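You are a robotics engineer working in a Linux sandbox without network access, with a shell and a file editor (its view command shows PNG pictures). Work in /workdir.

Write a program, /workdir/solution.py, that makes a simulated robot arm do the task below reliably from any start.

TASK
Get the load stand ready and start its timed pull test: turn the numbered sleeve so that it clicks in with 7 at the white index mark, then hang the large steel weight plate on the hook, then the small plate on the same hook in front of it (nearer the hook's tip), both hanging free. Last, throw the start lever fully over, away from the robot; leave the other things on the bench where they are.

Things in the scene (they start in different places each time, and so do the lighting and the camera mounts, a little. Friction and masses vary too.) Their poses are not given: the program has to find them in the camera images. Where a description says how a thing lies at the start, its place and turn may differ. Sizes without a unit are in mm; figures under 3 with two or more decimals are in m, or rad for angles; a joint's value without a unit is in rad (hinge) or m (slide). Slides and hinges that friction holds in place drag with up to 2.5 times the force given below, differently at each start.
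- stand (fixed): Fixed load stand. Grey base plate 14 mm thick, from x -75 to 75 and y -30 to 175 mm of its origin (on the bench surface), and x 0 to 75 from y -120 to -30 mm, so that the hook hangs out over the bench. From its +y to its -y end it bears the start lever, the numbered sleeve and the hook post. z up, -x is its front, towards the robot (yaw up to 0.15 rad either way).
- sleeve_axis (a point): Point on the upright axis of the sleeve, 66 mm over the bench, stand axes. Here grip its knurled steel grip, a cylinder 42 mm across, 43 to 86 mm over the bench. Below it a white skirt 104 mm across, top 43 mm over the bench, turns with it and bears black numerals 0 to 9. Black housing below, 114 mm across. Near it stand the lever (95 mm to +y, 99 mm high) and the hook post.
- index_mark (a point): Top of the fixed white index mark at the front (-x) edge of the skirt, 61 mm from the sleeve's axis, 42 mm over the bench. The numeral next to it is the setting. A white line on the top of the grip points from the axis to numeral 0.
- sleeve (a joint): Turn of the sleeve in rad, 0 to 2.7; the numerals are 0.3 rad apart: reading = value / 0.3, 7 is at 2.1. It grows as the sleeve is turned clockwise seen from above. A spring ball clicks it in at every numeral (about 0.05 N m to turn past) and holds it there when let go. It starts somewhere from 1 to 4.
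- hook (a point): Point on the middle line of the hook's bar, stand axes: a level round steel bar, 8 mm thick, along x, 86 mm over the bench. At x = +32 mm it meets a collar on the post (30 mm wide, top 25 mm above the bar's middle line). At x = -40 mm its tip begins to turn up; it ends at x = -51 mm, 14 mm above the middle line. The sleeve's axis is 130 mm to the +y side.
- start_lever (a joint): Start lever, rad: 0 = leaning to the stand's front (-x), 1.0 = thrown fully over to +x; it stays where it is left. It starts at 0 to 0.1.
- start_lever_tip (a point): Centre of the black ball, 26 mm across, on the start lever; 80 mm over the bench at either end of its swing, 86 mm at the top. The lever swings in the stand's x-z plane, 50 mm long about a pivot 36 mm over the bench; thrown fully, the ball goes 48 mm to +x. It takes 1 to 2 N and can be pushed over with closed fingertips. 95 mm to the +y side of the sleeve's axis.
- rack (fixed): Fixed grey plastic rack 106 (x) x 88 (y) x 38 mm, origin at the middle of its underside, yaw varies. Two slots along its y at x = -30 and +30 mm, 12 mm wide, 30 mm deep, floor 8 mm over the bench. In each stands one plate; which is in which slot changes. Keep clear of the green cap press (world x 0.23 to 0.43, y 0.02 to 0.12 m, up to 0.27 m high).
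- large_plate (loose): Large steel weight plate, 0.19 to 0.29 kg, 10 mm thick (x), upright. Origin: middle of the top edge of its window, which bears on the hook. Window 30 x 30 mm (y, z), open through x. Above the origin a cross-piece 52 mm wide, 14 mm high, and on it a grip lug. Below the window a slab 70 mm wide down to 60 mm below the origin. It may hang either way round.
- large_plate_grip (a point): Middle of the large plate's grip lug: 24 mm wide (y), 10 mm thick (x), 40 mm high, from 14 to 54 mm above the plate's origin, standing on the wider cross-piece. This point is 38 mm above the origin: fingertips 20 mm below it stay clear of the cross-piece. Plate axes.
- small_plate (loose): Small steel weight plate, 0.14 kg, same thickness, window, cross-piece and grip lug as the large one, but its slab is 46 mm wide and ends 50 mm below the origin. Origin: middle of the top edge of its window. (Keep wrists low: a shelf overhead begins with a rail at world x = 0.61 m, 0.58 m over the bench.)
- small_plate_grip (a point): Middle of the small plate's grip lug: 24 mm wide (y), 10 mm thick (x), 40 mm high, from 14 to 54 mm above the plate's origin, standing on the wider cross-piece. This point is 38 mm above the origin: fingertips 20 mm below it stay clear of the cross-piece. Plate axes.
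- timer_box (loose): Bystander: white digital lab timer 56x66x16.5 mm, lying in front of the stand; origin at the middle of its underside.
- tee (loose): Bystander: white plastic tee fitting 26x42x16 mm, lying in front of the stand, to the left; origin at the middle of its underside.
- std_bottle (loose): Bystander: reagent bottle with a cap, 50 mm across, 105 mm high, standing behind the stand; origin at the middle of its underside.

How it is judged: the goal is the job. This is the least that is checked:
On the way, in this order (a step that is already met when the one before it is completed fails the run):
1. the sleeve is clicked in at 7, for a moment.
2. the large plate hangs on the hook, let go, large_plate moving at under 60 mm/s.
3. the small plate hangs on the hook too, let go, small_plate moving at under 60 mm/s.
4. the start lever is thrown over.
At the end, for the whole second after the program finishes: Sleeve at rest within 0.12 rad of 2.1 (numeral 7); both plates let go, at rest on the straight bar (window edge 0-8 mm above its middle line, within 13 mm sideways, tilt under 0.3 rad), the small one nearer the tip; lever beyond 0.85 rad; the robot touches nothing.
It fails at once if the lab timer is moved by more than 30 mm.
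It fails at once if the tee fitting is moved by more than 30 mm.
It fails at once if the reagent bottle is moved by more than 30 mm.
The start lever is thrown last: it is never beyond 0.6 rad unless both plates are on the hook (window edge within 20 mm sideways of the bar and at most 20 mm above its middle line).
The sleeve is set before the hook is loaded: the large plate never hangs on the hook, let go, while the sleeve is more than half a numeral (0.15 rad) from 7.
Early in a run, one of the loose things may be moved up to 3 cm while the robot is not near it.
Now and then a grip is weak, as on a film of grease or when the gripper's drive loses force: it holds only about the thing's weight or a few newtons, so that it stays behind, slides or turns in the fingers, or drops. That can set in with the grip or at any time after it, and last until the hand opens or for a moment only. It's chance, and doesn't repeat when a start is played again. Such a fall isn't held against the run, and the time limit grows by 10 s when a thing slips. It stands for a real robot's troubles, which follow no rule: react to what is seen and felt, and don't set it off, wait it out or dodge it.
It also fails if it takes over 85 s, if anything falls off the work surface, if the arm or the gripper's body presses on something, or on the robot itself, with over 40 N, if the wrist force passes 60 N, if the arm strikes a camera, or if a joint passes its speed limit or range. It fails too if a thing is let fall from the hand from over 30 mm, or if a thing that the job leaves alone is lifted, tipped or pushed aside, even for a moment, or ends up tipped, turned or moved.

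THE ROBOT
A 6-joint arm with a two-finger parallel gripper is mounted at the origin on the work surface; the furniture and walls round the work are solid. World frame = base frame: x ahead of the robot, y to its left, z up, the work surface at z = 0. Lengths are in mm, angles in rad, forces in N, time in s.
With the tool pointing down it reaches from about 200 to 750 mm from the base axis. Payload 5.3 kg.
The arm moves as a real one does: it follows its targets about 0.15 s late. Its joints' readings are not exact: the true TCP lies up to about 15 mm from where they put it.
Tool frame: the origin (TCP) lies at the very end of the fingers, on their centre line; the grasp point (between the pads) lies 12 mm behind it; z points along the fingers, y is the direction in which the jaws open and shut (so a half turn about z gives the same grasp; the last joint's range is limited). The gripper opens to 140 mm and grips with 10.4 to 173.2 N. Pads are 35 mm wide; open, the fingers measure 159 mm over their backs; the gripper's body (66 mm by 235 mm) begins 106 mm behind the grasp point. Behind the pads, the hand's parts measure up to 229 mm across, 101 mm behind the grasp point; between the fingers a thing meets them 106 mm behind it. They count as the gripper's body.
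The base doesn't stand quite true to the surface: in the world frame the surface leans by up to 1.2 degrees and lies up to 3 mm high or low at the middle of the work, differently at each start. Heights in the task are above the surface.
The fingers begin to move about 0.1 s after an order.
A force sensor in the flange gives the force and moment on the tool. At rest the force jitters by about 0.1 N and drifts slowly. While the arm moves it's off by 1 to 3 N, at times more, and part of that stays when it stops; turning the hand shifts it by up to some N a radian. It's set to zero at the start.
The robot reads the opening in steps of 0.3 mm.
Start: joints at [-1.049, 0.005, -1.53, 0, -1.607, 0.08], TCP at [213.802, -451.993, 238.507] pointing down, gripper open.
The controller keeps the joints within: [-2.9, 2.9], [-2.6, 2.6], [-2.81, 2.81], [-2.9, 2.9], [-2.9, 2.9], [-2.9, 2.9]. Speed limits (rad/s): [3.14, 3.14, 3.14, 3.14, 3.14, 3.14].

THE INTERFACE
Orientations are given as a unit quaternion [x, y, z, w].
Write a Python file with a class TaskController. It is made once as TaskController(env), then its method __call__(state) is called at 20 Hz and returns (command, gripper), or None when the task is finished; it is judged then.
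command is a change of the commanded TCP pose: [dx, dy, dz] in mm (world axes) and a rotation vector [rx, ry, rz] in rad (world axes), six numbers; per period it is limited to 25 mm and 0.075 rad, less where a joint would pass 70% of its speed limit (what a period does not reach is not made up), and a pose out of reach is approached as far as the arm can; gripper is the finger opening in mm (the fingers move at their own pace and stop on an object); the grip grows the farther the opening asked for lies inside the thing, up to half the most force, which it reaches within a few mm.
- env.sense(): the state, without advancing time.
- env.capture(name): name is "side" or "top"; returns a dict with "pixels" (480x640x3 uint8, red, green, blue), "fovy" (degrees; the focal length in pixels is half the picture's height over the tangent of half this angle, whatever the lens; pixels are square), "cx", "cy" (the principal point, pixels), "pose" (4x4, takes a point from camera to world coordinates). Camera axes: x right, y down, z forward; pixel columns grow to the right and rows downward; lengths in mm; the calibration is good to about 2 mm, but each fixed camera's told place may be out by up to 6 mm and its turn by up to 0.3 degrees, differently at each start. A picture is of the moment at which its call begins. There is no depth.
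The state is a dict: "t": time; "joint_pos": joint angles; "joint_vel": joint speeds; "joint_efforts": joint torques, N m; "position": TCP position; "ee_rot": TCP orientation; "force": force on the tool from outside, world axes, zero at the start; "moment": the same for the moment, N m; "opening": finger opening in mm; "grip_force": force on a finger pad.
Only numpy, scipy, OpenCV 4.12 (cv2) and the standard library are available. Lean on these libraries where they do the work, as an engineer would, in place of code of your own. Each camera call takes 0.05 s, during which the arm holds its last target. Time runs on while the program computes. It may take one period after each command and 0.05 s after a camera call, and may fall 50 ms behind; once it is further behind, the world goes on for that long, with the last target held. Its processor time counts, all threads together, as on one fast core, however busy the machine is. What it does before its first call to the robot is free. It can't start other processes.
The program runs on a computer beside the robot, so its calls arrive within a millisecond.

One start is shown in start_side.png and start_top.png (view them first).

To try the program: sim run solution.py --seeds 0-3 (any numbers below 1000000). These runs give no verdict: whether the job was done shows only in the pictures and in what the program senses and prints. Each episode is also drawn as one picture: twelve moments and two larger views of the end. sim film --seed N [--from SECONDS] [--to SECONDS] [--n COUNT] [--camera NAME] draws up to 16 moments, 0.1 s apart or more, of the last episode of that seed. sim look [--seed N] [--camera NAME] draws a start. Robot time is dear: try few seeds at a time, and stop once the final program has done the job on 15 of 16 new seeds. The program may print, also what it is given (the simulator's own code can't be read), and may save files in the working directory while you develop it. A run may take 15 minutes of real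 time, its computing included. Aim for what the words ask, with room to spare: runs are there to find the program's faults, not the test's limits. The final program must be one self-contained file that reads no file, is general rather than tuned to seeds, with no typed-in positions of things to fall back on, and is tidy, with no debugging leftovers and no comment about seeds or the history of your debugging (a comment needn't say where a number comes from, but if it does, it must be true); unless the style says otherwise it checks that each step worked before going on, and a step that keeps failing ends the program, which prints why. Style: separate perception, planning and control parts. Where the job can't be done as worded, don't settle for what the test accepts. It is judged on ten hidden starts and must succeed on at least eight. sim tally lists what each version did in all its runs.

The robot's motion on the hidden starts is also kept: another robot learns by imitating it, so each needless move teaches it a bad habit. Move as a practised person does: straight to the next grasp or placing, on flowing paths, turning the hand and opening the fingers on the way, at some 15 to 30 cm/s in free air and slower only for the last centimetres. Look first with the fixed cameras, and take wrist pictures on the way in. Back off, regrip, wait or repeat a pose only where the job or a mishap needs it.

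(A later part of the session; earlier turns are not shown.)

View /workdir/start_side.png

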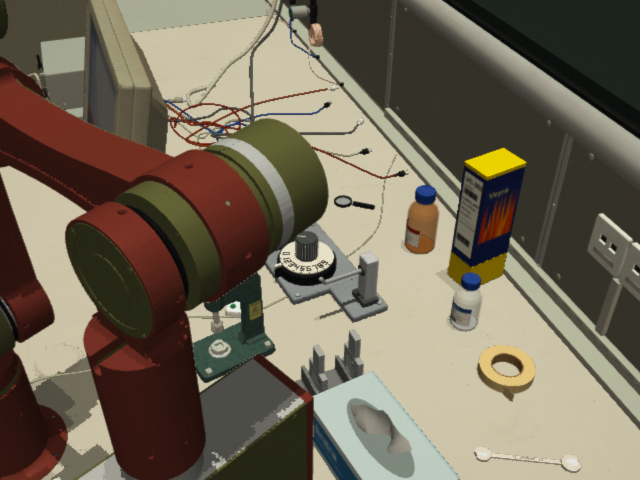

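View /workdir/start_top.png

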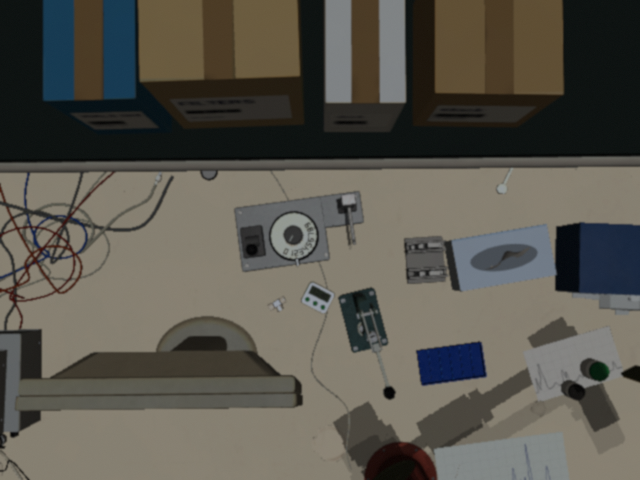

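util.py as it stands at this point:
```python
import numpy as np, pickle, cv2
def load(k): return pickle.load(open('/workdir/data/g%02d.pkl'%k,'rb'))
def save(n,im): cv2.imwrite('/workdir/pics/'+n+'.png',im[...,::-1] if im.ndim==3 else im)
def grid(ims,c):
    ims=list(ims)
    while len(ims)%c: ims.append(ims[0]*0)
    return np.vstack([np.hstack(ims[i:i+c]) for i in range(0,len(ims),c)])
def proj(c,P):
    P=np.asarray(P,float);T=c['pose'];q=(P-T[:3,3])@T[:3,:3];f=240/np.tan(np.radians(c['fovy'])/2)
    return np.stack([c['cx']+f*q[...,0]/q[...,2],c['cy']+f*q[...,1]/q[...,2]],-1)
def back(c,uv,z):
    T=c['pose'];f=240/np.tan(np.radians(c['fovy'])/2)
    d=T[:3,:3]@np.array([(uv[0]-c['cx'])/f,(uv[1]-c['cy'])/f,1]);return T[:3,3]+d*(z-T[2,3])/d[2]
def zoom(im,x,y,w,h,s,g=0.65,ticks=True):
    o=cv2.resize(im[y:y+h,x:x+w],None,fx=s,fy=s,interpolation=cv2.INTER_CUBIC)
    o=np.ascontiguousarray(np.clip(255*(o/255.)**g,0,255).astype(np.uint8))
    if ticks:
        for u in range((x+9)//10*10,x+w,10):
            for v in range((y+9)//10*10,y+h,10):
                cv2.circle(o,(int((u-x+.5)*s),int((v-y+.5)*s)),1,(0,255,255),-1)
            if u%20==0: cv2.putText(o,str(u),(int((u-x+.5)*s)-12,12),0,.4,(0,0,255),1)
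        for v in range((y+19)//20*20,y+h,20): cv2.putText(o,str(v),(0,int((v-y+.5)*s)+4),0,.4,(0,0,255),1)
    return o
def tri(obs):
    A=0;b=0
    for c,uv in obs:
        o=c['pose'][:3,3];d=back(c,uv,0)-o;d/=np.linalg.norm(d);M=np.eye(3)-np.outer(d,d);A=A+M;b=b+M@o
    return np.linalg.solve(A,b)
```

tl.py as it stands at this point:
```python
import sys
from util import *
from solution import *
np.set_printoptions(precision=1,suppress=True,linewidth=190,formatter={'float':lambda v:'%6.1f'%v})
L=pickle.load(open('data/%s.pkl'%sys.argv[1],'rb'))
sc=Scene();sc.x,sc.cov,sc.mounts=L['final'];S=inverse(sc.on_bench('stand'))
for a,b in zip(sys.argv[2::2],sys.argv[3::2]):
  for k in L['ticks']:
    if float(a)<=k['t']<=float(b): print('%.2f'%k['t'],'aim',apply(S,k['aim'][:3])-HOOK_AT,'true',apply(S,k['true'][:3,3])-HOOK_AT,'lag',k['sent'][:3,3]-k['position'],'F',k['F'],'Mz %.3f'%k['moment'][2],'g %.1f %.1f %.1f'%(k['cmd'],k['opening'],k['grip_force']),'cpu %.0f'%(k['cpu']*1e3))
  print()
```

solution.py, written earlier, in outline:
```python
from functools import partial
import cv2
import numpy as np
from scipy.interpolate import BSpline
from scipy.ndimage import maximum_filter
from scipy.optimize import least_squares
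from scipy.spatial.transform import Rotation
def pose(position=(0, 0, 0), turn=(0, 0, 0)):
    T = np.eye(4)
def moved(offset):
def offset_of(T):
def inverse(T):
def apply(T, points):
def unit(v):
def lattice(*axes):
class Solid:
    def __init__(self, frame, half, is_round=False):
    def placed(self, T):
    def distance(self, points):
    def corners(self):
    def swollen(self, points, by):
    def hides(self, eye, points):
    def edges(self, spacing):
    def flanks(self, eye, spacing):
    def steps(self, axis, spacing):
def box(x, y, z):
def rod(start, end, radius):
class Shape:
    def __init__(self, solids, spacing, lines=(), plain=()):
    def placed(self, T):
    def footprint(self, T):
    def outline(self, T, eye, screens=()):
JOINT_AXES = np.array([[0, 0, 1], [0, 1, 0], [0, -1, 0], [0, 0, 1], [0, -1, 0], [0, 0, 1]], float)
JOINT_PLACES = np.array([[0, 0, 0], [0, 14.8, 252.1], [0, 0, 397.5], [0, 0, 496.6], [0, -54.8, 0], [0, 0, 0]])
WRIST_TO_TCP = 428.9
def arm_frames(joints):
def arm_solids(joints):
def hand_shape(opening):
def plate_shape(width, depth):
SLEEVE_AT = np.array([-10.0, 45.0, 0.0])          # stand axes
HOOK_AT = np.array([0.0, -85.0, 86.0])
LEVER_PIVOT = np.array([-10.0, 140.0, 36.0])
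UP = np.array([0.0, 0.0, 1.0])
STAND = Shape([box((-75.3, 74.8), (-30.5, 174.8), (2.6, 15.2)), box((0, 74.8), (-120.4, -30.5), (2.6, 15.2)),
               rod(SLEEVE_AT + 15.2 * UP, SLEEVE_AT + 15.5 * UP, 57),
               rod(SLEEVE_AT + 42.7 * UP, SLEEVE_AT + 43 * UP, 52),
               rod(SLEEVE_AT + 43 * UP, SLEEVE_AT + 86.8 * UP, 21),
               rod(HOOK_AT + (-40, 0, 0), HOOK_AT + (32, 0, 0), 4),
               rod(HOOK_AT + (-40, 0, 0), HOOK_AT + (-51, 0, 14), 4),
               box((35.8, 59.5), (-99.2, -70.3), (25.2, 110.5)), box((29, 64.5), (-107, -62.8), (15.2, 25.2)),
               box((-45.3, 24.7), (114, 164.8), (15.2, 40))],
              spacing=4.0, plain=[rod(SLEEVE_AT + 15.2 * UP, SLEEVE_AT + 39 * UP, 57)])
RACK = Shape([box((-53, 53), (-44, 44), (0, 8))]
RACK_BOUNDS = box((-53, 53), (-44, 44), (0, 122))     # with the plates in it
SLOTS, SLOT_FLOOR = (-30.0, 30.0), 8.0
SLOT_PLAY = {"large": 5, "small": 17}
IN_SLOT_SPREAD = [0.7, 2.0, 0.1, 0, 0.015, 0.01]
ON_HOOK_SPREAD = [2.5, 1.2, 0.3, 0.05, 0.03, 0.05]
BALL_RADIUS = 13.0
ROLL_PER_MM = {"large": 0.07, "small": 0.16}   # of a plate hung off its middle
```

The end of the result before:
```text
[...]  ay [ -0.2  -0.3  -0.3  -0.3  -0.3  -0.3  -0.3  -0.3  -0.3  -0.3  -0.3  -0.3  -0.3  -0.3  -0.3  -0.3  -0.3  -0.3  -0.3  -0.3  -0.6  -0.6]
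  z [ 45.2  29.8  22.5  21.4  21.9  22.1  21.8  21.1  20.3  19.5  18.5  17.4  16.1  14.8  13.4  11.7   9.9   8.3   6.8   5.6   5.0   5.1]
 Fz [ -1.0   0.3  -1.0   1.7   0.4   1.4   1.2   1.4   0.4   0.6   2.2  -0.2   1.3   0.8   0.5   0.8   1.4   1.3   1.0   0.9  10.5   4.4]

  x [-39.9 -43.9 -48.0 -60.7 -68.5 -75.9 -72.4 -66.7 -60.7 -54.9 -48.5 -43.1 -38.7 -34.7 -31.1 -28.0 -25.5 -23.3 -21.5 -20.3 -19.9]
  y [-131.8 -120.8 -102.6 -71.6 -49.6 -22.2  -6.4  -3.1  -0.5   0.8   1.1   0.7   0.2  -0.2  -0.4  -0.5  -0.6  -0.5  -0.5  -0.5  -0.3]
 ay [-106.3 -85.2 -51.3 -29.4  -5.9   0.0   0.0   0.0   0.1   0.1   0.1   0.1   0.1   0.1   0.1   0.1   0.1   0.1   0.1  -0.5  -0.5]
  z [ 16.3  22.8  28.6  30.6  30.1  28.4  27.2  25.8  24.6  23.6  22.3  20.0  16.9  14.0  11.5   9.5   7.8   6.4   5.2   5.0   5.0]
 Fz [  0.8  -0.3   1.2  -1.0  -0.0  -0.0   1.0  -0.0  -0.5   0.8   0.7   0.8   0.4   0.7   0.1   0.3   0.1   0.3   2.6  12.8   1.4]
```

```bash
cd /workdir && cat > t11.py <<'E'
import sys,glob
from util import *
np.set_printoptions(precision=0,suppress=True,linewidth=250,formatter={'float':lambda v:'%3.0f'%v})
for f in sorted(glob.glob('data/r2*.pkl')):
    L=pickle.load(open(f,'rb'))
    t0=None
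    for tag,t in L['notes']:
        if tag=='lug': t0=t
        if tag=='seat' and t0:
            ks=[k for k in L['ticks'] if t0+.1<=k['t']<=t]
            g=np.array([k['grip_force'] for k in ks]);o=np.array([k['opening'] for k in ks])
            print(f,'%.1f %.1f'%(t0,t),'grip %.1f %.1f open %.1f %.1f'%(g.min(),g.max(),o.min(),o.max()));t0=None
E
python3 t11.py; python3 tl.py r27167_116 11.5 16 | cut -c1-200
```

```text
data/r26494_539.pkl 11.5 15.5 grip 86.6 86.6 open 23.4 23.4
data/r26494_539.pkl 18.6 21.9 grip 86.4 86.4 open 23.4 23.4
data/r26569_609.pkl 10.7 13.6 grip 86.5 86.5 open 23.4 23.4
data/r26569_609.pkl 16.6 19.2 grip 86.5 86.5 open 23.4 23.4
data/r26573_606.pkl 11.9 16.6 grip 86.1 86.1 open 23.4 23.4
data/r26573_606.pkl 20.2 24.2 grip 86.6 86.6 open 23.4 23.4
data/r26575_607.pkl 11.7 16.1 grip 86.6 86.6 open 23.4 23.4
data/r26575_607.pkl 19.1 22.9 grip 86.5 86.5 open 23.4 23.4
data/r26581_604.pkl 11.6 15.1 grip 21.0 86.6 open 23.4 23.7
data/r26581_604.pkl 18.2 21.5 grip 86.5 86.5 open 23.4 23.4
data/r26905_896.pkl 11.6 15.2 grip 85.9 86.0 open 23.4 23.4
data/r26910_894.pkl 10.5 13.4 grip 86.6 86.6 open 23.4 23.4
data/r26910_894.pkl 16.1 19.0 grip 86.5 86.6 open 23.4 23.4
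data/r26918_898.pkl 10.6 14.4 grip 86.5 86.6 open 23.4 23.4
data/r26918_898.pkl 16.9 19.6 grip 86.6 86.6 open 23.4 23.4
data/r26936_900.pkl 10.6 13.7 grip 86.5 86.5 open 23.4 23.4
data/r26936_900.pkl 16.1 18.6 grip 86.6 86.6 open 23.4 23.4
data/r27113_69.pkl 11.1 14.5 grip 86.6 86.6 open 23.4 23.4
data/r27113_69.pkl 16.9 19.3 grip 86.6 86.6 open 23.4 23.4
data/r27115_68.pkl 11.4 16.0 grip 86.6 86.6 open 23.4 23.4
data/r27115_68.pkl 19.0 23.0 grip 86.5 86.5 open 23.4 23.4
data/r27147_100.pkl 11.4 15.9 grip 86.6 86.6 open 23.4 23.4
data/r27147_100.pkl 18.6 22.4 grip 86.5 86.5 open 23.4 23.4
data/r27148_108.pkl 10.6 14.0 grip 86.4 86.4 open 23.4 23.4
data/r27148_108.pkl 16.6 19.1 grip 86.6 86.6 open 23.4 23.4
data/r27150_71.pkl 11.6 15.5 grip 86.6 86.6 open 23.4 23.4
data/r27150_71.pkl 17.9 21.3 grip 86.6 86.6 open 23.4 23.4
data/r27167_116.pkl 11.7 15.8 grip 20.0 86.7 open 23.4 23.7
data/r27167_116.pkl 18.8 21.7 grip 86.6 86.6 open 23.4 23.4
data/r27186_127.pkl 10.4 14.2 grip 86.6 86.6 open 23.4 23.4
data/r27186_127.pkl 16.6 19.3 grip 86.5 86.6 open 23.4 23.4
11.52 aim [  52.7 -253.4    2.0] true [  51.9 -253.8    3.4] lag [   0.1    0.3   -1.3] F [   0.3    0.2    0.4] Mz 0.093 g 18.0 30.7 0.0 cpu 0
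11.57 aim [  52.7 -253.4    2.0] true [  52.1 -253.8    3.1] lag [  -0.0    0.3   -1.0] F [   0.1    0.2    0.6] Mz 0.109 g 18.0 28.3 0.0 cpu 1
11.62 aim [  52.7 -253.4    2.0] true [  52.1 -253.7    2.9] lag [  -0.0    0.3   -0.8] F [   0.6   -2.5   -1.0] Mz 0.113 g 18.0 23.4 86.6 cpu 0
11.67 aim [  52.7 -253.4    3.2] true [  52.1 -253.7    2.8] lag [   0.1    0.2    0.5] F [   0.0    0.5    1.2] Mz 0.093 g 18.0 23.4 86.4 cpu 48
11.72 aim [  52.7 -253.4    5.5] true [  52.1 -253.7    2.8] lag [   0.2    0.2    2.7] F [   0.0    0.4    0.6] Mz 0.101 g 18.0 23.4 86.4 cpu 0
11.77 aim [  52.7 -253.4    9.9] true [  52.1 -253.7    2.8] lag [   0.3    0.2    7.1] F [   0.1    0.3    0.6] Mz 0.101 g 18.0 23.4 86.4 cpu 0
11.82 aim [  52.7 -253.4   15.2] true [  52.1 -253.7    2.8] lag [   0.4    0.2   12.4] F [  -0.1    0.1    0.3] Mz 0.101 g 18.0 23.4 86.4 cpu 0
11.87 aim [  52.7 -253.4   20.9] true [  52.1 -253.7    2.8] lag [   0.5    0.2   18.1] F [  -0.6    0.1   -1.3] Mz 0.089 g 18.0 23.4 86.4 cpu 0
11.92 aim [  52.7 -253.4   27.1] true [  51.5 -253.8    4.0] lag [   1.1    0.2   23.1] F [   0.2    0.4   -4.2] Mz 0.095 g 18.0 23.4 86.4 cpu 0
11.97 aim [  52.7 -253.4   33.7] true [  51.1 -253.8    6.9] lag [   1.6    0.2   26.9] F [   1.5   -0.4   -3.1] Mz 0.042 g 18.0 23.4 86.4 cpu 0
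12.02 aim [  52.7 -253.4   39.3] true [  51.3 -253.8   11.1] lag [   1.6    0.2   28.2] F [   1.5    0.0   -2.3] Mz 0.039 g 18.0 23.4 86.4 cpu 0
12.07 aim [  52.8 -253.1   43.3] true [  51.4 -253.8   16.9] lag [   1.6    0.6   26.5] F [   0.9   -0.2   -0.9] Mz 0.053 g 18.0 23.4 86.4 cpu 0
12.12 aim [  53.5 -250.8   47.6] true [  51.7 -253.7   23.4] lag [   2.4    2.7   24.2] F [  -0.5    0.4   -0.1] Mz 0.077 g 18.0 23.4 86.4 cpu 0
12.17 aim [  54.8 -246.4   52.4] true [  52.2 -253.7   29.8] lag [   3.8    6.9   22.6] F [  -0.2   -0.2    0.0] Mz 0.076 g 18.0 23.4 86.4 cpu 1
12.22 aim [  56.7 -240.1   57.5] true [  53.0 -253.5   35.8] lag [   5.7   12.9   21.7] F [  -0.5   -0.5   -0.1] Mz 0.091 g 18.0 23.4 86.4 cpu 0
12.27 aim [  58.8 -232.8   62.3] true [  54.0 -252.8   41.4] lag [   7.7   19.2   20.9] F [  -1.3   -1.5    0.4] Mz 0.060 g 18.0 23.4 86.4 cpu 0
12.32 aim [  61.1 -225.0   67.0] true [  55.2 -250.1   46.9] lag [   9.4   24.1   20.0] F [  -1.1   -1.2   -0.9] Mz 0.096 g 18.0 23.4 86.4 cpu 0
12.37 aim [  63.6 -216.7   71.5] true [  57.0 -245.5   53.0] lag [  10.6   27.7   18.3] F [  -0.3   -0.9   -1.1] Mz 0.073 g 18.0 23.4 86.4 cpu 0
12.42 aim [  66.1 -208.0   75.9] true [  59.3 -239.4   59.9] lag [  11.3   30.2   15.8] F [  -0.7    0.5    1.5] Mz 0.088 g 18.0 23.4 86.4 cpu 0
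12.47 aim [  68.5 -198.9   80.3] true [  61.8 -232.4   66.2] lag [  11.4   32.3   14.0] F [  -0.3    0.4    0.7] Mz 0.108 g 18.0 23.4 86.4 cpu 0
12.52 aim [  69.3 -184.9   87.4] true [  64.3 -224.7   71.7] lag [  10.5   38.7   15.5] F [  -0.0   -0.2    0.1] Mz 0.093 g 18.0 23.4 86.4 cpu 0
12.57 aim [  66.2 -171.8   94.4] true [  66.8 -216.6   76.4] lag [   5.7   44.2   17.6] F [   0.8   -0.6   -1.0] Mz 0.066 g 18.0 23.4 86.4 cpu 24
12.67 aim [  61.9 -163.2   99.1] true [  70.3 -198.7   86.0] lag [  -3.1   35.8   12.8] F [   2.0    0.6   -0.2] Mz 0.072 g 18.0 23.4 86.4 cpu 0
12.72 aim [  55.7 -154.8  104.0] true [  70.2 -190.3   90.2] lag [  -9.3   36.5   13.5] F [   1.1   -0.4   -0.2] Mz 0.094 g 18.0 23.4 86.4 cpu 0
12.77 aim [  47.7 -147.0  108.7] true [  68.7 -181.3   94.7] lag [ -15.9   36.3   13.9] F [   0.1    0.4    1.7] Mz 0.085 g 18.0 23.4 86.4 cpu 0
12.82 aim [  38.7 -140.0  113.2] true [  65.5 -172.3   97.9] lag [ -22.0   35.0   15.2] F [   1.9   -0.1   -0.1] Mz 0.069 g 18.0 23.4 86.4 cpu 0
12.87 aim [  28.9 -133.8  117.3] true [  60.3 -163.7  100.8] lag [ -27.0   33.3   16.5] F [   1.8   -0.6   -0.9] Mz 0.074 g 18.0 23.4 86.4 cpu 2
12.92 aim [  18.5 -128.1  121.1] true [  54.5 -155.2  105.4] lag [ -31.8   31.0   15.8] F [  -1.3    1.3   -2.1] Mz 0.065 g 18.0 23.4 86.4 cpu 0
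12.97 aim [   7.7 -123.0  124.7] true [  48.6 -146.7  111.7] lag [ -37.1   28.3   13.1] F [   0.1    0.4    2.7] Mz 0.087 g 18.0 23.4 86.4 cpu 1
13.02 aim [  -3.1 -117.9  127.8] true [  40.8 -139.1  117.2] lag [ -40.4   26.3   10.8] F [  -0.6    0.3    0.8] Mz 0.079 g 18.0 23.4 86.4 cpu 1
13.07 aim [ -13.9 -112.2  130.2] true [  31.5 -132.5  121.8] lag [ -42.0   25.5    8.5] F [   0.7    0.1    0.2] Mz 0.065 g 18.0 23.4 86.4 cpu 0
13.12 aim [ -24.4 -105.9  131.4] true [  21.3 -126.3  125.9] lag [ -42.3   25.7    5.8] F [  -1.0    0.6    0.8] Mz 0.067 g 18.0 23.4 86.4 cpu 0
13.17 aim [ -34.3  -99.0  131.5] true [  10.8 -120.4  129.5] lag [ -41.6   26.6    2.3] F [  -0.9   -1.0   -0.1] Mz 0.093 g 18.0 23.4 86.4 cpu 0
13.22 aim [ -43.1  -91.8  130.2] true [   0.1 -114.4  132.4] lag [ -39.7   27.5   -1.9] F [   0.7    0.2    0.6] Mz 0.069 g 18.0 23.4 86.4 cpu 0
13.27 aim [ -50.6  -84.6  127.5] true [ -10.4 -108.1  134.5] lag [ -36.6   28.1   -6.5] F [  -0.5    0.4    1.3] Mz 0.085 g 18.0 23.4 86.4 cpu 0
13.32 aim [ -57.0  -77.1  123.6] true [ -20.6 -101.4  135.5] lag [ -32.7   28.4  -11.4] F [   0.3   -0.2    0.8] Mz 0.080 g 18.0 23.4 86.4 cpu 0
13.37 aim [ -62.1  -69.4  118.4] true [ -30.1  -94.6  135.2] lag [ -28.3   28.6  -16.5] F [  -0.2    0.7    0.2] Mz 0.065 g 18.0 23.4 86.4 cpu 0
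13.42 aim [ -66.0  -61.9  112.1] true [ -39.5  -87.9  133.8] lag [ -22.8   28.8  -21.2] F [  -0.1    0.6    0.1] Mz 0.069 g 18.0 23.4 86.4 cpu 0
13.47 aim [ -68.6  -54.9  105.4] true [ -48.8  -81.8  130.9] lag [ -16.1   28.8  -25.1] F [  -2.2    0.2    1.4] Mz 0.057 g 18.0 23.4 86.4 cpu 0
13.52 aim [ -70.2  -48.4   98.5] true [ -56.0  -75.1  126.8] lag [ -10.6   27.9  -27.9] F [  -0.6   -0.6   -0.3] Mz 0.063 g 18.0 23.4 86.4 cpu 0
13.57 aim [ -71.1  -42.3   91.6] true [ -61.2  -67.8  121.7] lag [  -6.7   26.1  -29.7] F [  -0.4    0.6   -0.7] Mz 0.081 g 18.0 23.4 86.4 cpu 0
13.62 aim [ -71.9  -36.6   85.0] true [ -65.1  -60.8  116.3] lag [  -3.8   24.4  -30.9] F [  -0.5    0.5   -0.4] Mz 0.082 g 18.0 23.4 86.4 cpu 0
13.67 aim [ -72.5  -31.2   78.7] true [ -67.9  -54.0  111.3] lag [  -1.8   22.8  -32.4] F [  -0.1   -1.0    0.6] Mz 0.084 g 18.0 23.4 86.4 cpu 1
13.72 aim [ -73.0  -26.0   72.8] true [ -69.8  -47.4  106.0] lag [  -0.6   21.3  -33.1] F [  -0.6   -0.2    0.4] Mz 0.071 g 18.0 23.4 86.4 cpu 0
13.77 aim [ -73.5  -18.7   64.4] true [ -71.2  -41.3  100.0] lag [   0.4   22.3  -35.6] F [   0.2   -0.2    0.2] Mz 0.070 g 18.0 23.4 86.4 cpu 0
13.82 aim [ -73.6  -12.1   56.6] true [ -72.3  -35.5   93.9] lag [   1.5   23.0  -37.1] F [   0.0   -0.6   -0.6] Mz 0.077 g 18.0 23.4 86.4 cpu 13
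13.92 aim [ -73.3   -8.0   51.9] true [ -73.5  -24.8   81.3] lag [   2.0   16.1  -29.4] F [   1.3    1.2   -0.0] Mz 0.037 g 18.0 23.7 20.0 cpu 1
13.97 aim [ -72.7   -4.3   47.6] true [ -73.4  -20.7   75.1] lag [   2.4   15.7  -27.5] F [  -0.6    0.3   -1.1] Mz 0.055 g 18.0 23.4 86.7 cpu 1
14.02 aim [ -70.8   -0.8   43.5] true [ -73.3  -16.5   68.5] lag [   4.0   14.9  -25.0] F [   0.4   -0.4   -0.2] Mz 0.081 g 18.0 23.4 86.6 cpu 0
14.07 aim [ -67.8   -0.1   42.8] true [ -73.0  -12.5   62.3] lag [   6.5   11.2  -19.4] F [  -0.1   -0.5    0.2] Mz 0.078 g 18.0 23.4 86.6 cpu 23
14.17 aim [ -64.0   -0.1   42.8] true [ -72.2   -5.8   51.8] lag [   8.5    4.2   -8.9] F [  -0.2    0.0   -1.4] Mz 0.071 g 18.0 23.4 86.6 cpu 0
14.22 aim [ -60.5   -0.1   42.8] true [ -71.6   -4.1   48.1] lag [  11.2    2.2   -5.3] F [   0.3    0.6    0.0] Mz 0.070 g 18.0 23.4 86.6 cpu 0
14.27 aim [ -57.3   -0.1   42.8] true [ -71.0   -3.8   44.5] lag [  13.7    1.6   -1.7] F [   0.6    0.3    0.0] Mz 0.042 g 18.0 23.4 86.6 cpu 0
14.32 aim [ -54.4   -0.1   42.8] true [ -70.2   -3.3   41.8] lag [  15.9    0.9    1.0] F [  -1.6   -0.6   -1.2] Mz 0.097 g 18.0 23.4 86.6 cpu 0
14.37 aim [ -51.5   -0.1   42.7] true [ -67.8   -2.4   40.7] lag [  16.3   -0.0    2.0] F [  -0.1   -0.3   -0.3] Mz 0.052 g 18.0 23.4 86.6 cpu 1
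14.42 aim [ -48.6   -0.1   42.5] true [ -64.3   -1.4   40.7] lag [  15.6   -0.8    1.8] F [  -0.1    0.9    0.0] Mz 0.065 g 18.0 23.4 86.6 cpu 1
14.47 aim [ -45.8   -0.1   42.3] true [ -60.6   -0.8   41.0] lag [  14.6   -1.3    1.1] F [   0.3   -0.1    0.1] Mz 0.077 g 18.0 23.4 86.6 cpu 0
14.52 aim [ -43.1   -0.1   41.9] true [ -56.9   -0.3   41.4] lag [  13.7   -1.6    0.4] F [   0.9   -0.3    0.6] Mz 0.073 g 18.0 23.4 86.6 cpu 0
14.57 aim [ -40.4   -0.1   41.5] true [ -53.4   -0.2   41.6] lag [  12.8   -1.6   -0.3] F [   0.3    0.4    0.6] Mz 0.079 g 18.0 23.4 86.6 cpu 1
14.62 aim [ -37.7   -0.1   41.1] true [ -50.0   -0.1   41.7] lag [  12.1   -1.5   -0.8] F [  -0.3    1.5    0.1] Mz 0.071 g 18.0 23.4 86.6 cpu 0
14.67 aim [ -35.0   -0.1   40.6] true [ -46.7   -0.1   41.6] lag [  11.5   -1.4   -1.2] F [   0.2    0.3   -0.8] Mz 0.085 g 18.0 23.4 86.6 cpu 0
14.72 aim [ -32.3   -0.1   40.1] true [ -43.6   -0.2   41.5] lag [  11.1   -1.3   -1.5] F [  -0.5   -0.7   -0.8] Mz 0.081 g 18.0 23.4 86.6 cpu 1
14.77 aim [ -29.7   -0.1   39.6] true [ -40.5   -0.4   41.2] lag [  10.7   -1.1   -1.7] F [   0.3    0.1   -0.5] Mz 0.057 g 18.0 23.4 86.6 cpu 0
14.82 aim [ -27.1   -0.1   39.1] true [ -37.6   -0.4   40.9] lag [  10.4   -1.0   -1.9] F [  -0.0    0.2    0.0] Mz 0.081 g 18.0 23.4 86.6 cpu 0
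14.87 aim [ -24.5   -0.1   38.6] true [ -34.8   -0.5   40.5] lag [  10.2   -0.9   -2.0] F [   0.2    0.7    0.9] Mz 0.084 g 18.0 23.4 86.6 cpu 1
14.92 aim [ -21.9   -0.1   38.1] true [ -32.0   -0.6   40.1] lag [  10.0   -0.8   -2.2] F [   1.1   -0.1   -0.3] Mz 0.059 g 18.0 23.4 86.6 cpu 1
14.97 aim [ -19.4   -0.1   37.5] true [ -29.3   -0.6   39.6] lag [   9.8   -0.7   -2.3] F [   0.3   -0.2    0.2] Mz 0.083 g 18.0 23.4 86.6 cpu 0
15.02 aim [ -16.9   -0.1   37.0] true [ -26.6   -0.7   39.2] lag [   9.7   -0.7   -2.3] F [  -0.8    0.2   -0.4] Mz 0.093 g 18.0 23.4 86.6 cpu 0
15.07 aim [ -14.4   -0.1   36.4] true [ -24.0   -0.7   38.7] lag [   9.5   -0.6   -2.4] F [   0.7   -0.1    0.7] Mz 0.070 g 18.0 23.4 86.6 cpu 0
15.12 aim [ -11.9   -0.1   35.8] true [ -21.4   -0.7   38.2] lag [   9.4   -0.6   -2.5] F [   0.6    0.3    0.7] Mz 0.077 g 18.0 23.4 86.6 cpu 0
15.17 aim [  -9.5   -0.1   35.2] true [ -18.8   -0.7   37.7] lag [   9.2   -0.6   -2.6] F [   1.4   -0.1   -0.3] Mz 0.062 g 18.0 23.4 86.6 cpu 0
15.22 aim [  -7.1   -0.1   34.6] true [ -16.2   -0.7   37.2] lag [   9.0   -0.5   -2.7] F [   0.3   -0.2   -0.6] Mz 0.081 g 18.0 23.4 86.6 cpu 1
15.27 aim [  -4.8   -0.1   33.9] true [ -13.8   -0.7   36.5] lag [   8.9   -0.5   -2.8] F [   1.0    1.1   -0.5] Mz 0.056 g 18.0 23.4 86.6 cpu 1
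15.32 aim [  -2.6   -0.1   33.2] true [ -11.3   -0.7   36.0] lag [   8.6   -0.5   -2.9] F [   1.1    0.6   -0.4] Mz 0.064 g 18.0 23.4 86.6 cpu 0
15.37 aim [  -0.5   -0.1   32.5] true [  -8.9   -0.8   35.3] lag [   8.3   -0.4   -3.0] F [   0.9   -0.8   -0.2] Mz 0.079 g 18.0 23.4 86.6 cpu 0
15.42 aim [   1.4   -0.1   31.7] true [  -6.6   -0.7   34.7] lag [   8.0   -0.4   -3.2] F [   0.5    0.1   -0.5] Mz 0.075 g 18.0 23.4 86.6 cpu 0
15.47 aim [   3.3   -0.1   30.8] true [  -4.3   -0.7   34.0] lag [   7.5   -0.3   -3.3] F [  -0.3    0.8    0.7] Mz 0.070 g 18.0 23.4 86.6 cpu 0
15.52 aim [   4.8   -0.1   29.8] true [  -2.2   -0.7   33.4] lag [   7.0   -0.2   -3.6] F [   0.6    0.8    0.7] Mz 0.078 g 18.0 23.4 86.6 cpu 0
15.57 aim [   6.2   -0.1   28.9] true [  -0.2   -0.8   32.6] lag [   6.3   -0.2   -3.8] F [   1.0    0.7    0.8] Mz 0.070 g 18.0 23.4 86.6 cpu 0
15.62 aim [   7.5   -0.1   28.0] true [   1.8   -0.7   31.8] lag [   5.7   -0.1   -3.8] F [   0.8    0.3   -0.4] Mz 0.060 g 18.0 23.4 86.6 cpu 0
15.67 aim [   8.6   -0.1   27.2] true [   3.5   -0.8   30.9] lag [   5.1    0.0   -3.7] F [   0.9    0.5    0.3] Mz 0.065 g 18.0 23.4 86.6 cpu 0
15.72 aim [   9.7   -0.1   26.5] true [   5.0   -0.8   30.0] lag [   4.7    0.1   -3.6] F [   0.7    0.4    0.4] Mz 0.070 g 18.0 23.4 86.6 cpu 1
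15.77 aim [   6.2   -0.8   29.5] true [   6.2   -0.8   29.5] lag [   0.0    0.0    0.0] F [  -8.3    1.4   12.4] Mz 0.064 g 44.0 23.4 86.6 cpu 1
15.82 aim [   6.2   -0.8   29.5] true [   7.2   -0.7   29.3] lag [  -1.0    0.0    0.1] F [  -7.2    0.7   14.8] Mz 0.088 g 44.0 23.4 86.6 cpu 0
15.87 aim [   6.2   -0.8   29.5] true [   7.4   -0.7   29.4] lag [  -1.2    0.1    0.1] F [  -4.8    0.6   11.3] Mz 0.071 g 44.0 23.4 86.6 cpu 0
15.92 aim [   6.2   -0.8   30.7] true [   7.7   -0.5   29.3] lag [  -1.5   -0.1    1.4] F [   0.0    1.5    3.4] Mz 0.081 g 44.0 29.8 0.0 cpu 24
15.97 aim [   6.2   -0.8   33.0] true [   7.7   -0.5   29.3] lag [  -1.6   -0.1    3.6] F [  -0.6    0.9    2.2] Mz 0.066 g 44.0 38.9 0.0 cpu 0
```

```bash
cd /workdir && cat hung.py ends.py; cat > t12.py <<'E'
import sys,glob
from util import *
from solution import *
np.set_printoptions(precision=2,suppress=True,linewidth=220)
ims=[]
for f in sorted(glob.glob('data/r2[67][19]*.pkl')):
    L=pickle.load(open(f,'rb'))
    if 'lever' not in [n for n,t in L['notes']]: continue
    ts=[t for n,t in L['notes'] if n=='seat'][-1]
    row=[]
    for cam,c,st,sn in L['pics']:
        if st['t']>ts:
            sc=Scene();sc.x,sc.cov,sc.mounts=sn;p=Picture(cam,c,st)
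            u=p.project(apply(sc.seen_pose('stand',p),HOOK_AT)).astype(int)
            h=40 if cam=='top' else 60
            row.append(cv2.resize(zoom(c['pixels'],u[0]-h,u[1]-h,2*h,2*h,4,ticks=False),(240,240)))
            out=[]
            for n in PLATES:
                s,T=find_hung(sc,n,[p],sc.mounted(n)[0,3],4)
                t=sc.copy();t.put(n,'stand',sc.mounted(n),[2.5,1.2,.3,.12,.03,.05]);q=t.observe(n,p,0)
                out+=[s or np.nan,offset_of(T)[3],q or np.nan,offset_of(t.mounted(n))[3]]
            print(f[5:-4],cam,'%.1f'%(st['t']-ts),np.array(out))
    ims+= (row+[row[0]*0]*6)[:6]
save('a',grid(ims,6)[:1440])
E
python3 t12.py
```

```text
import sys
from ov import *
from solution import *
np.set_printoptions(precision=2,suppress=True,linewidth=190)
O=[]
for n in sys.argv[1:]:
    L=pickle.load(open('data/%s.pkl'%n,'rb'));sc=Scene();sc.x,sc.cov,sc.mounts=L['final']
    last={p[0]:p for p in L['pics']};pics=[Picture(k,last[k][1],last[k][2]) for k in ('top','side')]
    for name in PLATES:
        best=[]
        for roll in np.arange(-.45,.46,.075):
            t=sc.copy();t.put(name,'stand',pose(HOOK_AT+(HANG_AT[name]+2,0,0),(roll,0,0))@pose((0,0,4)),[3,1.5,.3,.04,.05,.08])
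            q=[t.observe(name,p,0) or 0 for p in pics];best.append((sum(q),q,t))
        s,q,sc=max(best,key=lambda b:b[0]);o=offset_of(inverse(sc.frame('stand'))@sc.frame(name));print(n,name,np.array(q),o[:3]-HOOK_AT,o[3:])
    for p,k in zip(pics,('top','side')):
        c=dict(last[k][1],pose=sc.camera(p));m=proj(c,apply(sc.frame('stand'),HOOK_AT)).astype(int)
        it=[(apply(sc.frame(x),PLATES[x].outline(sc.frame(x),c['pose'][:3,3])[0][::2]),(0,255,0)) for x in PLATES]
        O+=[zoom(c['pixels'],m[0]-30,m[1]-45,60,90,8,.75,False),overlay(c,it,m[0]-30,m[1]-45,60,90,8,.75)]
save('a',grid(O[:16],4 if len(O)<=8 else 8))
import sys
from ov import *
from solution import *
O=[]
for n in sys.argv[1:]:
    L=pickle.load(open('data/%s.pkl'%n,'rb'));sc=Scene();sc.x,sc.cov,sc.mounts=L['final']
    cam,c,st,_=[p for p in L['pics'] if p[0]=='side'][-1]
    m=proj(c,apply(sc.frame('stand'),(0,20,60))).astype(int);o=zoom(c['pixels'],m[0]-65,m[1]-70,140,130,4,.75,False);cv2.putText(o,n,(5,20),0,.6,(255,0,0),2);O.append(o)
save('a',grid(O,min(4,len(O))))
r26918_898 side 0.2 [ 0.25 -0.    0.63  0.01 -0.01 -0.24  0.49  3.12]
r26918_898 side 1.6 [ 0.22 -0.    0.63 -0.    0.21 -0.04  0.62  0.01]
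r26918_898 top 2.0 [ 0.12 -0.    0.57  0.03  0.16  0.04  0.63  0.03]
r26918_898 side 3.8 [ 0.22 -0.    0.64 -0.    0.2  -0.04  0.61  0.01]
r26918_898 top 3.9 [ 0.11 -0.    0.57  0.03  0.16  0.04  0.62  0.03]
r26918_898 top 4.0 [ 0.12 -0.    0.57  0.03  0.16  0.04  0.63  0.04]
r26918_898 top 4.2 [ 0.12 -0.    0.56  0.03  0.16  0.04  0.63  0.04]
r26918_898 top 4.3 [ 0.11 -0.    0.56  0.03  0.16  0.04  0.61  0.04]
r26918_898 top 4.5 [ 0.12 -0.    0.57  0.03  0.16  0.04  0.63  0.03]
r26918_898 top 4.6 [ 0.12 -0.    0.56  0.03  0.16  0.04  0.63  0.04]
r26918_898 side 4.8 [ 0.22 -0.    0.64 -0.    0.21 -0.    0.62  0.01]
r26936_900 side 0.1 [ 0.25 -0.    0.61  0.   -0.01 -0.24  0.28 -3.06]
r26936_900 side 1.6 [ 0.22 -0.    0.6   0.01  0.23 -0.    0.6   0.01]
r26936_900 top 1.9 [ 0.13 -0.    0.69  0.03  0.18  0.04  0.63  0.04]
r26936_900 side 3.8 [ 0.22 -0.    0.59  0.    0.24 -0.    0.6   0.01]
r26936_900 top 3.9 [ 0.13 -0.    0.7   0.02  0.18  0.04  0.62  0.04]
r26936_900 top 4.1 [ 0.13 -0.    0.7   0.03  0.18  0.04  0.62  0.04]
r26936_900 top 4.2 [ 0.13 -0.    0.69  0.03  0.18  0.04  0.62  0.04]
r26936_900 top 4.3 [ 0.13 -0.    0.67  0.02  0.18  0.04  0.62  0.04]
r26936_900 top 4.5 [ 0.13 -0.    0.69  0.03  0.18  0.04  0.62  0.04]
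r26936_900 top 4.6 [ 0.13 -0.    0.68  0.03  0.18  0.04  0.62  0.04]
r26936_900 side 4.8 [ 0.22 -0.    0.59  0.    0.24 -0.    0.6   0.01]
r27113_69 side 1.6 [ 0.15 -0.    0.54  0.    0.14 -0.    0.5  -0.  ]
r27113_69 top 1.9 [ 0.17 -0.    0.63  0.01  0.18 -0.    0.67  0.  ]
r27113_69 side 3.8 [ 0.15 -0.    0.55  0.01  0.15 -0.    0.54 -0.01]
r27113_69 top 3.9 [ 0.17 -0.    0.62  0.01  0.18 -0.    0.67  0.  ]
r27113_69 side 3.9 [ 0.15 -0.    0.54  0.01  0.16 -0.    0.52 -0.  ]
r27115_68 side 1.6 [ 0.23 -0.    0.67 -0.01  0.14 -0.    0.62 -0.01]
r27115_68 top 1.9 [ 0.08  0.04  0.49 -0.04  0.13  0.04  0.66 -0.04]
r27115_68 side 3.8 [ 0.22 -0.    0.68 -0.01  0.14 -0.    0.61 -0.01]
r27115_68 top 3.9 [ 0.08  0.04  0.48 -0.04  0.13  0.04  0.68  0.05]
r27115_68 side 3.9 [ 0.23 -0.    0.68 -0.01  0.14 -0.    0.61 -0.01]
r27147_100 side 1.6 [ 0.12 -0.04  0.66 -0.02  0.16 -0.    0.63 -0.01]
r27147_100 top 1.9 [ 0.04 -0.    0.4   0.03  0.15  0.08  0.68 -0.01]
r27147_100 side 3.8 [ 0.12 -0.04  0.66 -0.02  0.15 -0.    0.62  0.  ]
r27147_100 top 3.8 [ 0.03 -0.    0.39  0.04  0.15 -0.04  0.68 -0.01]
r27147_100 side 3.9 [ 0.12 -0.04  0.66 -0.02  0.14  0.04  0.62  0.  ]
r27148_108 side 1.5 [ 0.22 -0.    0.65  0.01  0.26  0.16  0.67  0.17]
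r27148_108 top 1.9 [ 0.09 -0.    0.54  0.03  0.05  0.2   0.49  0.19]
r27148_108 side 3.8 [ 0.23 -0.    0.66  0.01  0.26  0.16  0.68  0.17]
r27148_108 top 3.8 [ 0.09 -0.    0.54  0.01  0.05  0.2   0.49  0.19]
r27148_108 side 3.8 [ 0.23 -0.    0.65  0.01  0.25  0.16  0.68  0.17]
r27150_71 side 1.5 [ 0.25 -0.    0.64 -0.02  0.15 -0.    0.6  -0.01]
r27150_71 top 1.9 [ 0.08 -0.    0.53 -0.    0.06  0.04  0.48  0.01]
r27150_71 side 3.8 [ 0.25 -0.    0.64 -0.01  0.16 -0.    0.6  -0.01]
r27150_71 top 3.8 [ 0.08 -0.    0.53 -0.    0.06  0.04  0.48  0.01]
r27150_71 side 3.9 [ 0.26 -0.    0.64 -0.02  0.16 -0.    0.6  -0.  ]
r27186_127 side 1.5 [ 0.13 -0.04  0.58 -0.02  0.2  -0.04  0.62 -0.03]
r27186_127 top 1.8 [ 0.11 -0.    0.6  -0.    0.13 -0.    0.52  0.  ]
r27186_127 side 3.8 [ 0.13 -0.04  0.57 -0.02  0.21 -0.04  0.64 -0.02]
r27186_127 top 3.8 [ 0.11 -0.    0.6  -0.    0.12 -0.    0.53 -0.  ]
r27186_127 side 3.8 [ 0.13 -0.04  0.58 -0.02  0.21 -0.04  0.63 -0.02]
```

```bash
cd /workdir && cat > t13.py <<'E'
from util import *
from solution import *
B=[box((230,315),(25,100),(0,272)),box((315,410),(40,115),(0,238)),box((410,430),(20,120),(0,175))]
ims=[]
for f in ('r27113_69','r27167_116'):
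  L=pickle.load(open('data/%s.pkl'%f,'rb'));sc=Scene();sc.x,sc.cov,sc.mounts=L['final']
  for cam,idx in(('side',-1),('top',0)):
    _,c,st,_=[p for p in L['pics'] if p[0]==cam][idx];p=Picture(cam,c,st);c=dict(c,pose=inverse(sc.frame('bench'))@sc.camera(p))
    m=proj(c,(330,70,150)).astype(int);x,y=max(m[0]-110,0),min(m[1]-110,260);im=zoom(c['pixels'],x,y,220,220,3,ticks=False)
    for b in B:
        for u in proj(c,b.edges(4)[0]): cv2.circle(im,tuple(((u-[x,y]+.5)*3).astype(int)),1,(255,255,0),-1)
    ims.append(im)
save('a',grid(ims,2))
E
python3 t13.py
```

View /workdir/pics/a.png

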